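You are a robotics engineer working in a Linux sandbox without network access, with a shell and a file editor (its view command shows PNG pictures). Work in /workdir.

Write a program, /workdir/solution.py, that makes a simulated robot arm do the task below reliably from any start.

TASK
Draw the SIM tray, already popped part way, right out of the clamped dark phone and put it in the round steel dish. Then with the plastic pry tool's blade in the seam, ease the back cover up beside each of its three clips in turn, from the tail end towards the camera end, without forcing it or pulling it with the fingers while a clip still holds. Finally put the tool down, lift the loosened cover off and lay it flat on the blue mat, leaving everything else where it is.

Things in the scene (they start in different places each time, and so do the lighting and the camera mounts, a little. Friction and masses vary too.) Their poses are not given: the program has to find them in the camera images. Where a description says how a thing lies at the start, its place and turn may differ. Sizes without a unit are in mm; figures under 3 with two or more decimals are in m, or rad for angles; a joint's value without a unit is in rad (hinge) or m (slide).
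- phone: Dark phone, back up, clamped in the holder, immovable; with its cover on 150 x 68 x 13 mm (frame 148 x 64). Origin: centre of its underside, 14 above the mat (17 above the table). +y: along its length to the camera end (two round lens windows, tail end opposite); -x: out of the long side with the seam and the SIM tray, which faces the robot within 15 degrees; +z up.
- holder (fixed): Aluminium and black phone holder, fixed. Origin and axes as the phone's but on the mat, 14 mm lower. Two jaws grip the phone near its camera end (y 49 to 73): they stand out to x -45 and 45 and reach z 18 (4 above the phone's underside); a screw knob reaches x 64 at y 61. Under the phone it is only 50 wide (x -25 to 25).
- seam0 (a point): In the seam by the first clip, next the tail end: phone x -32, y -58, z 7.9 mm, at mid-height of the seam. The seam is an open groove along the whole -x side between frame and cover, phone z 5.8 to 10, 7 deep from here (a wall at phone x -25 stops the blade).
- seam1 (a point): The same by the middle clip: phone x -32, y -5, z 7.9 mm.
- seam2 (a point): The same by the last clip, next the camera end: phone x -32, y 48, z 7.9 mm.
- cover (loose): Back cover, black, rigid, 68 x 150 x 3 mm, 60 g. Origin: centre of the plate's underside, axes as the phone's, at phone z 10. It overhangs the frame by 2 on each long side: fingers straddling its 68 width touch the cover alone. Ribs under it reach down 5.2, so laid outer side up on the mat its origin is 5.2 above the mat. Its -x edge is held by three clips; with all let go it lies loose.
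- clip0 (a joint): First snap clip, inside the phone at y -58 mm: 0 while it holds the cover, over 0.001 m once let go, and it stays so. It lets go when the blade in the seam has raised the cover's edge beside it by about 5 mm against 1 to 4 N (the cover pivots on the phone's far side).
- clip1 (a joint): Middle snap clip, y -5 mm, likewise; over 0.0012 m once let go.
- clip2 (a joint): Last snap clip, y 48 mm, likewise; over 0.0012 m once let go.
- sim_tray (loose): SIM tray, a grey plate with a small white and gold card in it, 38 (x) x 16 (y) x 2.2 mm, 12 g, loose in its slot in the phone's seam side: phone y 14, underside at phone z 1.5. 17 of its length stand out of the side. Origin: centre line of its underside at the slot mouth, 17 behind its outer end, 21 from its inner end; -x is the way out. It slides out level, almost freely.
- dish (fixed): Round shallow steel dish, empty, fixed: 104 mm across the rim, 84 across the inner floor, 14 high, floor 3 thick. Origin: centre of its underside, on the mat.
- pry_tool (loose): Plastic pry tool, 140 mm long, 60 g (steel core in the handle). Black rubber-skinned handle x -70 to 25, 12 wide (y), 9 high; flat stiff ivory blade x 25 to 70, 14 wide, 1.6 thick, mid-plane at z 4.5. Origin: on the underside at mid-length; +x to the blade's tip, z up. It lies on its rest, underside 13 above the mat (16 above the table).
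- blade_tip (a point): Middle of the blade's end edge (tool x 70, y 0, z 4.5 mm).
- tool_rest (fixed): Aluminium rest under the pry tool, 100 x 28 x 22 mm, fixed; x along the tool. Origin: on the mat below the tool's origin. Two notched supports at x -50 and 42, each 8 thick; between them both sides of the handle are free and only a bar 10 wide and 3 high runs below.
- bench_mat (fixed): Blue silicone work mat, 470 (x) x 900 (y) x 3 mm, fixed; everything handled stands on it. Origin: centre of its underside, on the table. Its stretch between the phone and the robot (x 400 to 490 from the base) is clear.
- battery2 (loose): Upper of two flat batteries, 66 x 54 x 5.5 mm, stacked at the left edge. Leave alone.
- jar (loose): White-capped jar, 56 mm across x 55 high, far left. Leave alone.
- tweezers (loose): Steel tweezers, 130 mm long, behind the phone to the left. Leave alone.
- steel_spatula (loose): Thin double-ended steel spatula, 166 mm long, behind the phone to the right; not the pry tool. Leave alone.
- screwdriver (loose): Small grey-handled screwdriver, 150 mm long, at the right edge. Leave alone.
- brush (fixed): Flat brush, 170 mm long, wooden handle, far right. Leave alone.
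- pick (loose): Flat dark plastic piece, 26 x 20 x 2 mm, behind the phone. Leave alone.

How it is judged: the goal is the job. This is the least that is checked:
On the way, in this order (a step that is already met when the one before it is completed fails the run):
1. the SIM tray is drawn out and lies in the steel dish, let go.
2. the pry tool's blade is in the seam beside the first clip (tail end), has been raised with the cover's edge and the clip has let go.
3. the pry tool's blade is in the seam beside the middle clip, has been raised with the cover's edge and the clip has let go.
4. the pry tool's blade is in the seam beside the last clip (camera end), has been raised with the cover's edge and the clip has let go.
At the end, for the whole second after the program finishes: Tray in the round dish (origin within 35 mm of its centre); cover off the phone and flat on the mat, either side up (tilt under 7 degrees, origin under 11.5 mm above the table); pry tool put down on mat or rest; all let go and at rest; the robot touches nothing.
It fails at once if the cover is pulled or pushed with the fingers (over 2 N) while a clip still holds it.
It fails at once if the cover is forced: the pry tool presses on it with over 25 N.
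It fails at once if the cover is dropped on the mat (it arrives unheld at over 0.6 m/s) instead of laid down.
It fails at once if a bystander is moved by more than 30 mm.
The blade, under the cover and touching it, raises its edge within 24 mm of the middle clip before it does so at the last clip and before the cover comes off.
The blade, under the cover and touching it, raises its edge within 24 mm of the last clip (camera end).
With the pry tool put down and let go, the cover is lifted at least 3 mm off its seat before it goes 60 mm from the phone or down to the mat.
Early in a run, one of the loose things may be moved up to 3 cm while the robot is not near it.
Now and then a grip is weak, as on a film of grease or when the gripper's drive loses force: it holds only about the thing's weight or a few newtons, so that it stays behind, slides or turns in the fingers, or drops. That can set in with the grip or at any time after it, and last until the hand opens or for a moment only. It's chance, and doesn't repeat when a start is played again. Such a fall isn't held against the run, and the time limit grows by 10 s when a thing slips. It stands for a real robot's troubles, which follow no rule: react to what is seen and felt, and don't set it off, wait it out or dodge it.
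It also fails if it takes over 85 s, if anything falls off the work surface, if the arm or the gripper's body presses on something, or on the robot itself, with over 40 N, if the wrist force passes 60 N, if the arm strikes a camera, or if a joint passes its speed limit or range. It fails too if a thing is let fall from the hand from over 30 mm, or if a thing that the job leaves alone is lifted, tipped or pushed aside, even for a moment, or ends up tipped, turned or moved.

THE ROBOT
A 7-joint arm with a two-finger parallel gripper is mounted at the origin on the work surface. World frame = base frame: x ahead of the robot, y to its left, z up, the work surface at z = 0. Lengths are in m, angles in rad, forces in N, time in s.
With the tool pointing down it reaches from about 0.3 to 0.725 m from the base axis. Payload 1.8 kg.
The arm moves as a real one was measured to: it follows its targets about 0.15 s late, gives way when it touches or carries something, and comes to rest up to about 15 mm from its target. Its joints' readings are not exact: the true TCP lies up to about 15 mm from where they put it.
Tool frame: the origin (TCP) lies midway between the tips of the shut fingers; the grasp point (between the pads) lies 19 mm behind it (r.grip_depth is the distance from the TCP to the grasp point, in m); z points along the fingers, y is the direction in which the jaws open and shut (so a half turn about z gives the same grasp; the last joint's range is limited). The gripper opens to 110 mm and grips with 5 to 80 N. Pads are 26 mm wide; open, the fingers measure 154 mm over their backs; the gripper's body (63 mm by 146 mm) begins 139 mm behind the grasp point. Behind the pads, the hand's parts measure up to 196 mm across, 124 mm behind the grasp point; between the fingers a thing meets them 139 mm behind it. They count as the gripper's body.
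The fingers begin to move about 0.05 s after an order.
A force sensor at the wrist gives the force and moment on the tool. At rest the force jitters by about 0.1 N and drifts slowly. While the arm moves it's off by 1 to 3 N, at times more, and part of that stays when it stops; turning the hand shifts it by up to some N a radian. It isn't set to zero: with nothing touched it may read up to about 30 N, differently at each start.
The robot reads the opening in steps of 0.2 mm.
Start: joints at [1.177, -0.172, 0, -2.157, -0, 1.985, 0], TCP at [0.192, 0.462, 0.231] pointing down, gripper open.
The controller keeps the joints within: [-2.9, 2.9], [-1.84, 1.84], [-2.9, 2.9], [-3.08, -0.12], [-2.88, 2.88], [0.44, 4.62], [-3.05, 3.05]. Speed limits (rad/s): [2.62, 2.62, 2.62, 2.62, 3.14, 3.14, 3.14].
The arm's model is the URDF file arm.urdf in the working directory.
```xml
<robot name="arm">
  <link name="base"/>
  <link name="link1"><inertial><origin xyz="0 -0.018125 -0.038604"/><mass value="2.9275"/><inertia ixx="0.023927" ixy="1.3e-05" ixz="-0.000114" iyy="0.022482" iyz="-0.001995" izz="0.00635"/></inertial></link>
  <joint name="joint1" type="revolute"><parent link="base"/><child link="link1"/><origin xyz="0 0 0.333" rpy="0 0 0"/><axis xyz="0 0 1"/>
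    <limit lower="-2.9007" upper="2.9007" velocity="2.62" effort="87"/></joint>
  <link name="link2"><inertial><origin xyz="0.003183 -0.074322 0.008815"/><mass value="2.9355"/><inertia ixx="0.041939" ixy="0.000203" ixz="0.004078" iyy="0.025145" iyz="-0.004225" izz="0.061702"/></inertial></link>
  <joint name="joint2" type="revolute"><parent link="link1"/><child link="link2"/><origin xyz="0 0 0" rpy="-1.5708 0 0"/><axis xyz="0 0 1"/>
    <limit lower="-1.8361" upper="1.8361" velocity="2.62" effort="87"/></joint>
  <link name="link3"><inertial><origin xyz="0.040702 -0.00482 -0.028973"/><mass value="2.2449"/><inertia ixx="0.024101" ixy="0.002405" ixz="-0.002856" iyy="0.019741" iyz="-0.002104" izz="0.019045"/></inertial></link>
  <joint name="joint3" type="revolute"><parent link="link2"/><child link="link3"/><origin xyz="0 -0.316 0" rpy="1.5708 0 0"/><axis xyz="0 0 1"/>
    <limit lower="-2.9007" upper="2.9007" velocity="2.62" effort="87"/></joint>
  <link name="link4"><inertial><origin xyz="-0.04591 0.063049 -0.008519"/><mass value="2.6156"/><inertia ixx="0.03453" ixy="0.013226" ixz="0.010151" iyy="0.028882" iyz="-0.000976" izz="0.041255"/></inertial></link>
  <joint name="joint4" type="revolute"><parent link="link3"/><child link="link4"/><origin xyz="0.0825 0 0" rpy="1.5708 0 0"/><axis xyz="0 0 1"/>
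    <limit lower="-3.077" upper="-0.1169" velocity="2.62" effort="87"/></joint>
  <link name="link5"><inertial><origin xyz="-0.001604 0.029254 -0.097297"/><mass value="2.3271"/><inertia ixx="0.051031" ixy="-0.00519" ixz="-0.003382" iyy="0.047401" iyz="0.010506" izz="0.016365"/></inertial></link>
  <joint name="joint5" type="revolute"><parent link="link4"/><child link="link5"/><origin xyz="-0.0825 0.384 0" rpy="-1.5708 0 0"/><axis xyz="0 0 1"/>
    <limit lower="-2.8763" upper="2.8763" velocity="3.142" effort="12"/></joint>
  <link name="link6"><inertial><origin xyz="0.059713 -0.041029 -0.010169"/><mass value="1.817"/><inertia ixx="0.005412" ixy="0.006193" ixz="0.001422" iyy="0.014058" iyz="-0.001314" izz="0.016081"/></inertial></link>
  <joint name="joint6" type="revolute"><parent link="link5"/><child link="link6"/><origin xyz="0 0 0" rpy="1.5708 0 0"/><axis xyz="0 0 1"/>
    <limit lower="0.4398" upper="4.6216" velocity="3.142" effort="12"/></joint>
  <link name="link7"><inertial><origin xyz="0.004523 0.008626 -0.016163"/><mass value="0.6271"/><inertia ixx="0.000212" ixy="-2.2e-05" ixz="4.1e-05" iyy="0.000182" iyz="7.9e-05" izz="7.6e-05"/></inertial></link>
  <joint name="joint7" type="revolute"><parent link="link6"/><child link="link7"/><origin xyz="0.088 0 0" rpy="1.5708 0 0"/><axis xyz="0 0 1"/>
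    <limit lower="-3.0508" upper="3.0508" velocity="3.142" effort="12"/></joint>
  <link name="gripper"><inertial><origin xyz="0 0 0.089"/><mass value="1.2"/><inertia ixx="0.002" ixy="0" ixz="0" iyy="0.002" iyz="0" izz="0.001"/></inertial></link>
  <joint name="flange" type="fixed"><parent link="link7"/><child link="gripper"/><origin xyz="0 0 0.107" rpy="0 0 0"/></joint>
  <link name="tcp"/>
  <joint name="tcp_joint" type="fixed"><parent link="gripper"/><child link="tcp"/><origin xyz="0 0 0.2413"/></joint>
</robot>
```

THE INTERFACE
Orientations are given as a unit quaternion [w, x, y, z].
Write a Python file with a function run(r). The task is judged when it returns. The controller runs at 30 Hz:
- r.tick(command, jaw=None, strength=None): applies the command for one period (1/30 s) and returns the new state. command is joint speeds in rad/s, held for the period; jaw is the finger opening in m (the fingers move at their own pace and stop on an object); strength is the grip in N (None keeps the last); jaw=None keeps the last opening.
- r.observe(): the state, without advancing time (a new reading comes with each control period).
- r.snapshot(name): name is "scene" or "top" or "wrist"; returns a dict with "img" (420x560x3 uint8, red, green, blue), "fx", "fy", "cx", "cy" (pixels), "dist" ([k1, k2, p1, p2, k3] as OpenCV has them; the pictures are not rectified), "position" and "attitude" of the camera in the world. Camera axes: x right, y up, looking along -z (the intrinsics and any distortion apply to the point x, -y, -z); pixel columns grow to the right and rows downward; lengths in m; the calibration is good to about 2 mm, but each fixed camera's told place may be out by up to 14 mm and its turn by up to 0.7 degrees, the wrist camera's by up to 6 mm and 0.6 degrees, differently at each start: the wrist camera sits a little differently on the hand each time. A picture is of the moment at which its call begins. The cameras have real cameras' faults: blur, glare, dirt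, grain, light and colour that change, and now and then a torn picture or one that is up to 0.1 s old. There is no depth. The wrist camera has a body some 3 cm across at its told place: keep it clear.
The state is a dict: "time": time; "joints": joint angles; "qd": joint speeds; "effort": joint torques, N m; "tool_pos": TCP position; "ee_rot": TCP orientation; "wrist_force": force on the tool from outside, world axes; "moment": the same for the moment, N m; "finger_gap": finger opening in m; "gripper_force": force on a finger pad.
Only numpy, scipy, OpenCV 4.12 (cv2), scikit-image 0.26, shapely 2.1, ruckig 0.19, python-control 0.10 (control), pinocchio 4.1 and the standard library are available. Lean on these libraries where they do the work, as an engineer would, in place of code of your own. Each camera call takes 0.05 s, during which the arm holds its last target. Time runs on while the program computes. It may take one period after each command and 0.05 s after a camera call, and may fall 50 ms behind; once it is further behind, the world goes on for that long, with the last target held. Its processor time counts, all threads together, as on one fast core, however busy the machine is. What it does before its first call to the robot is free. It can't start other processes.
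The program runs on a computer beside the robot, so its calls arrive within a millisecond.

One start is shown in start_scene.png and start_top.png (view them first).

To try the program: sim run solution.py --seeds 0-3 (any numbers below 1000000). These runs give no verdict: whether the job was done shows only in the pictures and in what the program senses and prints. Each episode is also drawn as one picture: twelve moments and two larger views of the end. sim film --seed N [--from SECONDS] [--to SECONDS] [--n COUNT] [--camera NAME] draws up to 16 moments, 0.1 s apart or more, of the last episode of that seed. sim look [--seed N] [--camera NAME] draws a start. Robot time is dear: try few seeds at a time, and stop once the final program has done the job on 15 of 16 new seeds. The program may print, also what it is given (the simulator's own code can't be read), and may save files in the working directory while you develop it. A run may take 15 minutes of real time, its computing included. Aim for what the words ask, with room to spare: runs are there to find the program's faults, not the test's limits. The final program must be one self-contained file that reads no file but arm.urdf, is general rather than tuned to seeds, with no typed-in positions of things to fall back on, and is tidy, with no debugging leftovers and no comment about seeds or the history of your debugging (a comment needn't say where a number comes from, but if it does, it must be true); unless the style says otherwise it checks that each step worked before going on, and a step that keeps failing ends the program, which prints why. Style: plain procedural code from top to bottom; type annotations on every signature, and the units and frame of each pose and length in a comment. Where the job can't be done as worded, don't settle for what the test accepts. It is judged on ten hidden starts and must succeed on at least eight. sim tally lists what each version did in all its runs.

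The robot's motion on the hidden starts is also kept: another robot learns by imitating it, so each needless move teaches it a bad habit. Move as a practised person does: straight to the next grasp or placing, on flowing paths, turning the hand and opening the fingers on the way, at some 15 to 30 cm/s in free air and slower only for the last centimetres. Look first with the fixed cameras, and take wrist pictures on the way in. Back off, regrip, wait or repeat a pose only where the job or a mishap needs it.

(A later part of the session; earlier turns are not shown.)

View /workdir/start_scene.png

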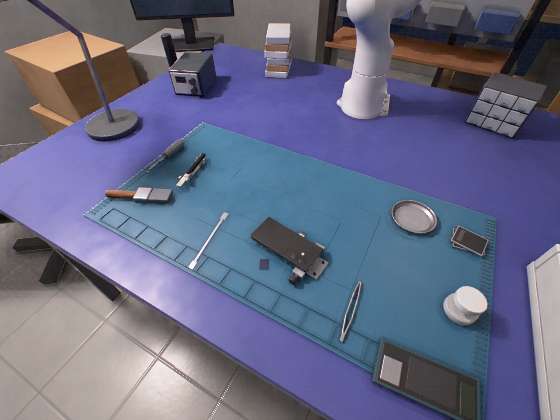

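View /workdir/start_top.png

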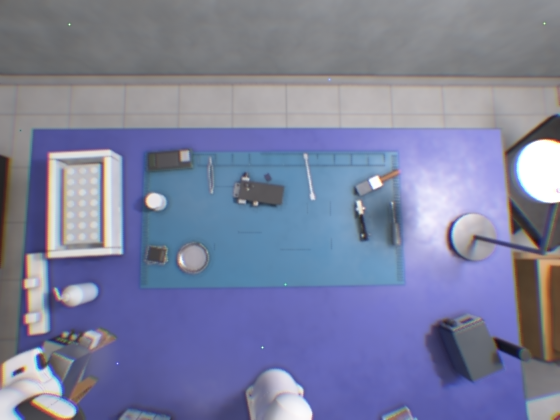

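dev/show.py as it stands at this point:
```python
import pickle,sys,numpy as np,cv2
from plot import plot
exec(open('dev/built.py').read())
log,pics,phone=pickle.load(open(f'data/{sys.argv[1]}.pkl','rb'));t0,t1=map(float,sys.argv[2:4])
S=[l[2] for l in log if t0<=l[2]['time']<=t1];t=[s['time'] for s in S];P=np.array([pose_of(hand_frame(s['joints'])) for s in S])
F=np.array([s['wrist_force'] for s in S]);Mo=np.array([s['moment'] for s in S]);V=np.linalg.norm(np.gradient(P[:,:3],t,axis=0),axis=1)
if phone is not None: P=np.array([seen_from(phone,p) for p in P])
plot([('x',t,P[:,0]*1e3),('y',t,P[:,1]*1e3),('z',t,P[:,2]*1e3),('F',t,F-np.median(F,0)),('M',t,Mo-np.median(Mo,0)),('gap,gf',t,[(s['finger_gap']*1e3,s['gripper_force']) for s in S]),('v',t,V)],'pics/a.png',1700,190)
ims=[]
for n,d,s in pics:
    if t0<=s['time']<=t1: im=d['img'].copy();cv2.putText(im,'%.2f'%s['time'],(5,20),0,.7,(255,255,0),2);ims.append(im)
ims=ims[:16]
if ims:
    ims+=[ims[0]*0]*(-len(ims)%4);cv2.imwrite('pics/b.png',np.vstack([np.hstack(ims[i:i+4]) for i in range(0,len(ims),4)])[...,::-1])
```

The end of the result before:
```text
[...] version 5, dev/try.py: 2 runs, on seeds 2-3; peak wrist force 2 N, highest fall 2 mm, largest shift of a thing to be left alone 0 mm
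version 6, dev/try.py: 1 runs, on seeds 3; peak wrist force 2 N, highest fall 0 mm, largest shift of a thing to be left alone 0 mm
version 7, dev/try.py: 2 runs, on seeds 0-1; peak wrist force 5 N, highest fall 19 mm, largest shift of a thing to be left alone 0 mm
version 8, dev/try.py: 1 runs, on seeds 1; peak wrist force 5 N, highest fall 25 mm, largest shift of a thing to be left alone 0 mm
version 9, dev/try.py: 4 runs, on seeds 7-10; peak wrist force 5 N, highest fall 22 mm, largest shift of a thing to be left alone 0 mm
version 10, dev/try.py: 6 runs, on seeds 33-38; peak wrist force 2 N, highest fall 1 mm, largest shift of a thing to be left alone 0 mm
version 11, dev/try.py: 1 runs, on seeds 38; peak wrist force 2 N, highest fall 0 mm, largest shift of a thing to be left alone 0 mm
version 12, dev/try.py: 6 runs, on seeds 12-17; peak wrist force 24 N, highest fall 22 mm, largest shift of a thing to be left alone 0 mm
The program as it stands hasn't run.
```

```bash
cd /workdir; cat dev/fault.py; grep -n "" data/last.txt | sed -n '/seed 14/,/seed 15/p' | cut -c1-170; python dev/show.py r_14 10 102
```

View /workdir/pics/a.png

```text

import os as _os
def _claim():
    for k,f in enumerate(FAULT_LIST):
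        try: _os.close(_os.open('/workdir/data/claim_%d'%k,_os.O_CREAT|_os.O_EXCL)); return f
        except FileExistsError: pass
_F=dict(plan=None,n=0,closed=False,t=0)
def FAULT(s,jaw,strength):
    if _F['plan'] is None: _F['plan']=list(_claim()); print('FAULTS',_F['plan'])
    t=s.r.observe()['time']
    if jaw==0 and not _F['closed']: _F['n']+=1;_F['t']=t
    _F['closed']=jaw==0
    for n,delay,dur,w in _F['plan']:
        if jaw==0 and _F['n']==n and delay<t-_F['t']<delay+dur: return w,strength
    return jaw,strength
65:seed 14: ran (102.24 s, 1.19 s of it while the program computed)
66:  peaks (forces smoothed over 0.04 s; joint_speed as a share of its limit): {'wrist_N': 23.94, 'joint_speed': 0.42}
67:  printed:
68:    FAULTS [(2, 5.0, 0.5, 0.0135)]
69:    phone 3.2333 off [  6. -10.   0. -50.] found [670.2 -83.1  17.4 198.3] 0.78
70:    phone 3.75 off [  6.2  -9.3   0.4 -19.9] found [669.8 -83.2  17.7 197.2] 0.85
71:    dish [ 442.7 -225.     3.   197.2] [ 436.7 -227.     3.   197.2] 0.6619
72:    pry tool 11.2833 off [-2.   4.   0.  58.8] found [434.5 322.1  16.7 457. ] 0.82
73:    pry tool 11.8 off [-1.5  5.7  0.7 37. ] found [434.3 321.7  15.8 452.2] 1.0
74:    held [-1.6  0.   1.1  0. ] -0.2933 True 0.0088
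75:    sag 13.6667 -0.154
76:    sag 16.4833 0.0583
77:    The pry tool is not firmly in the fingers; taking it again.
78:    fallen 20.475 0.7215 0.8529 [ 579.9 -161.8    3.1  216.1]
79:    fallen 20.475 0.5655 0.5 [ 579.8 -159.3  -10.   284.9]
80:    pry tool 20.9917 off [0. 0. 0. 0.] found [ 576.2 -163.6  -15.2  206.6] 0.74
81:    pry tool 21.475 off [ -3.7  -1.8 -18.3  -9.6] found [ 574.2 -163.9  -15.7  206.9] 0.71
82:    held [ -2.1   0.  -22.4   0. ] -5.5464 False 0.0097
83:    The pry tool is not firmly in the fingers; taking it again.
84:    fallen 29.275 0.7102 1.0 [441.5 325.8  17.1 451.4]
85:    fallen 29.275 0.5808 0.5625 [440.1 327.8  13.4 517.5]
86:    pry tool 29.825 off [0. 0. 0. 0.] found [441.4 325.8  16.8 450.4] 1.0
87:    pry tool 30.275 off [-0.1 -0.  -0.3 -1. ] found [440.9 325.4  16.  450.5] 1.0
88:    held [-2.  0.  1.  0.] -0.1218 True 0.0049
89:    sag 32.1417 -0.4968
90:    sag 34.9583 -2.6381
91:    sag 35.075 -2.4996
92:    blocked 39.175 [ 0.2 -0.3 -4.5  0.4] [-1.8 -1.3  6.8]
93:    The pry tool is not firmly in the fingers; taking it again.
94:    fallen 41.2083 0.7124 1.0 [434.1 322.3  16.5 451.8]
95:    fallen 41.2083 0.5722 0.5 [432.8 324.5  13.  517.7]
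96:    pry tool 41.7583 off [0. 0. 0. 0.] found [434.3 322.4  17.1 451.9] 1.0
97:    pry tool 42.2083 off [0.2 0.1 0.6 0.2] found [434.  322.2  16.1 451.9] 1.0
98:    held [-2.  0.  1.  0.] -0.464 True 0.0049
99:    sag 44.075 -0.4607
100:    sag 46.8917 -2.737
101:    sag 47.0083 -2.1149
102:    blocked 51.075 [ 0.3 -0.3 -5.5  0.4] [-1.9 -1.3  7.5]
103:    The pry tool is not firmly in the fingers; taking it again.
104:    fallen 53.0667 0.7146 1.0 [433.9 322.2  16.4 452. ]
105:    fallen 53.0667 0.5795 0.5 [432.  324.   11.4 531.8]
106:    pry tool 53.6167 off [0. 0. 0. 0.] found [434.  322.2  17.  452.5] 1.0
107:    pry tool 54.0667 off [0.1 0.  0.7 0.5] found [433.7 322.1  16.4 452.2] 1.0
108:    held [-2.  0.  1.  0.] -0.6424 True 0.0049
109:    sag 55.9333 -0.487
110:    sag 58.75 -0.5152
111:    sag 60.8333 2.5949
112:    sag 60.95 2.5411
113:    blocked 65.35 [ 0.2 -0.3 -5.5  0.4] [-1.9 -1.6  7.8]
114:    The pry tool is not firmly in the fingers; taking it again.
115:    fallen 67.3333 0.7111 1.0 [434.  322.3  16.1 451.9]
116:    fallen 67.3333 0.5749 0.5312 [432.7 324.3  12.9 520.6]
117:    pry tool 67.8833 off [0. 0. 0. 0.] found [434.1 322.3  16.6 452.1] 1.0
118:    pry tool 68.3333 off [0.1 0.  0.5 0.2] found [433.7 322.1  16.1 451.9] 1.0
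119:    held [-2.  0.  1.  0.] -0.3216 True 0.0049
120:    sag 70.2 -0.2124
121:    sag 73.0167 -0.3869
122:    sag 75.1 -0.2419
123:    sag 77.8167 -0.3295
124:    sag 80.5333 -0.2844
125:    place [494.  -84.   -1.8 197.2]
126:    cover 87.35 off [0. 0. 0. 0.] found [668.7 -85.4  11.1 196. ] 0.56
127:    cover 87.8 off [-1.1 -2.2 -5.9 -1.2] found [668.2 -84.4  13.1 197.1] 0.69
128:    cover gap 0.0772 [3.  3.7 1.3 3.9]
129:    The cover is not where it was to be laid; looking for it.
130:    fallen cover 90.6667 [670.8 -87.7   8.5 197.6] [671.8 -90.5  -1.9 194.5] [  3.6 -70.5] 0.7593
131:    cover gap 0.077 [ 1.8  1.9  1.9 -1.5]
132:    The cover is not where it was to be laid; looking for it.
133:    fallen cover 94.7667 [671.5 -88.1   8.5 194.1] [671.7 -92.   -2.4 197.6] [  4.5 -12.3] 0.6667
134:    cover gap 0.0626 [-1.3 -0.5  0.4  1.9]
135:    The cover is not where it was to be laid; looking for it.
136:    fallen cover 99.0333 [670.6 -88.3   8.5 199.3] [673.2 -88.7   5.5 201.7] [243.6  -8.5] 0.5926
137:    fallen cover 99.8417 [670.1 -89.3   8.5 201.7] [671.8 -91.3  -3.7 191. ] [ -9.4 -72.3] 0.6481
138:    fallen cover 100.6333 [671.8 -90.4   8.5 191. ] [671.7 -90.9  -3.2 195.3] [  5.5 -73.4] 0.6296
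139:    Stopped: the cover fell and is not to be seen.
140:    FILE /workdir/data/tmp_1799222977867436777.pkl
141:seed 15: ran (39.48 s, 0.28 s of it while the program computed)
230:seed 14 drawn, picture: /workdir/pics/film_76_14.png
231:seed 15 drawn, picture: /workdir/pics/film_76_15.png
```

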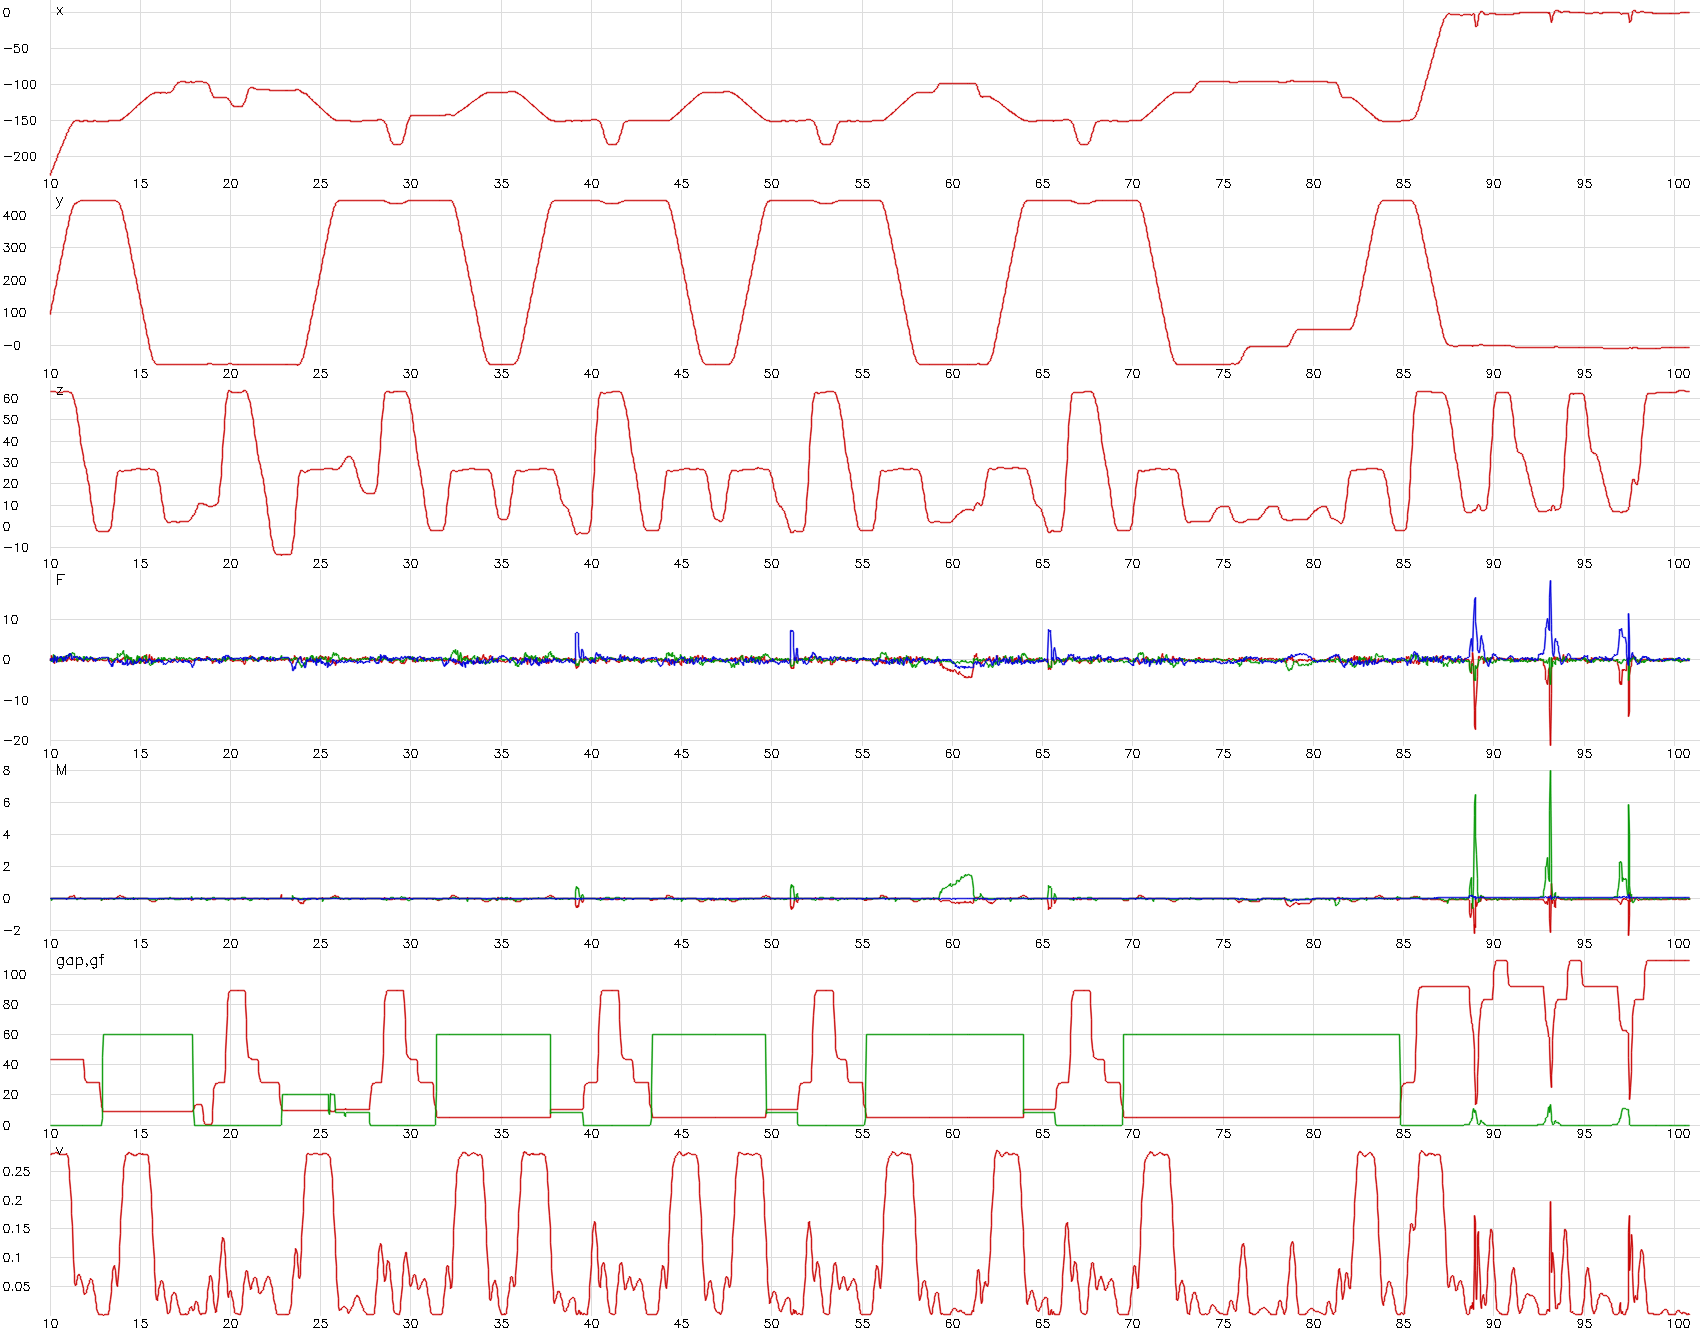

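```bash
cd /workdir; python dev/show.py r_14 57 101; sim film --seed 14 --from 58 --to 90 --n 16 --camera scene
```

View /workdir/pics/b.png

```text
picture: /workdir/pics/part_1_14.png
```

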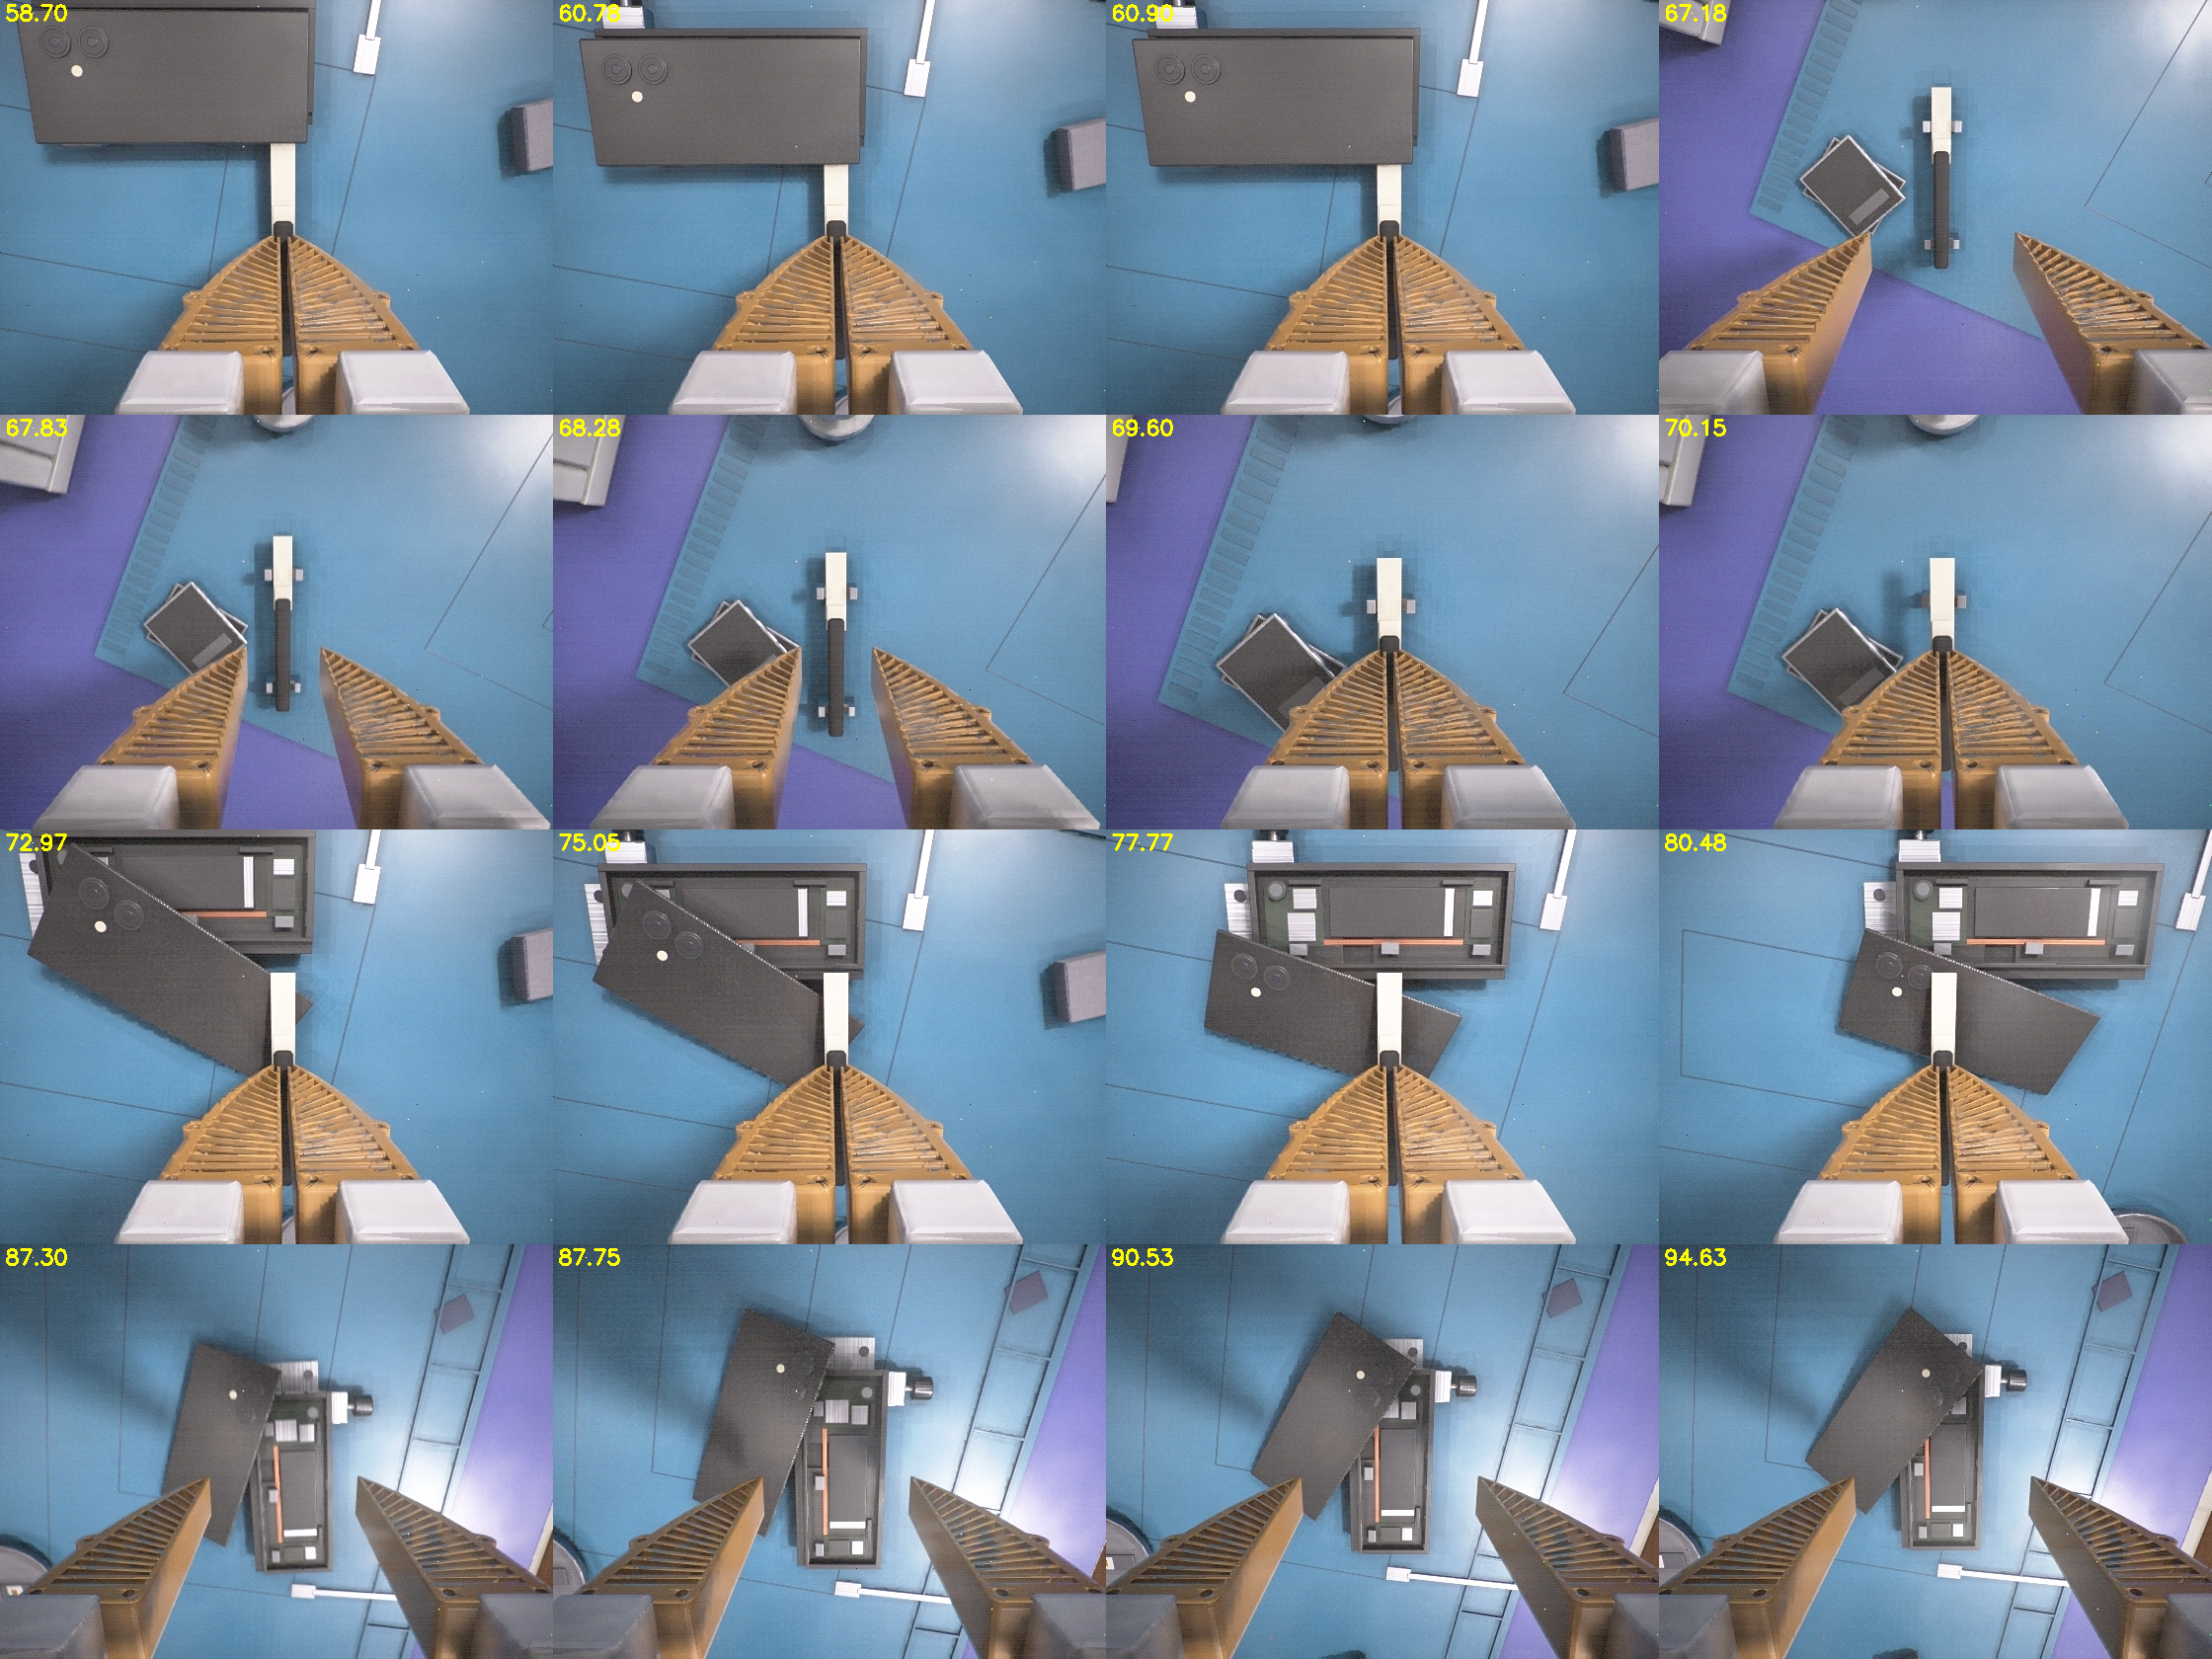

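```bash
cd /workdir; python dev/show.py r_14 16 47.5; cp pics/b.png pics/c.png; python dev/show.py r_14 16 25; sim film --seed 14 --from 17.6 --to 24.5 --n 16 --camera wrist
```

View /workdir/pics/c.png

View /workdir/pics/part_2_14.png

```text
picture: /workdir/pics/part_2_14.png
```

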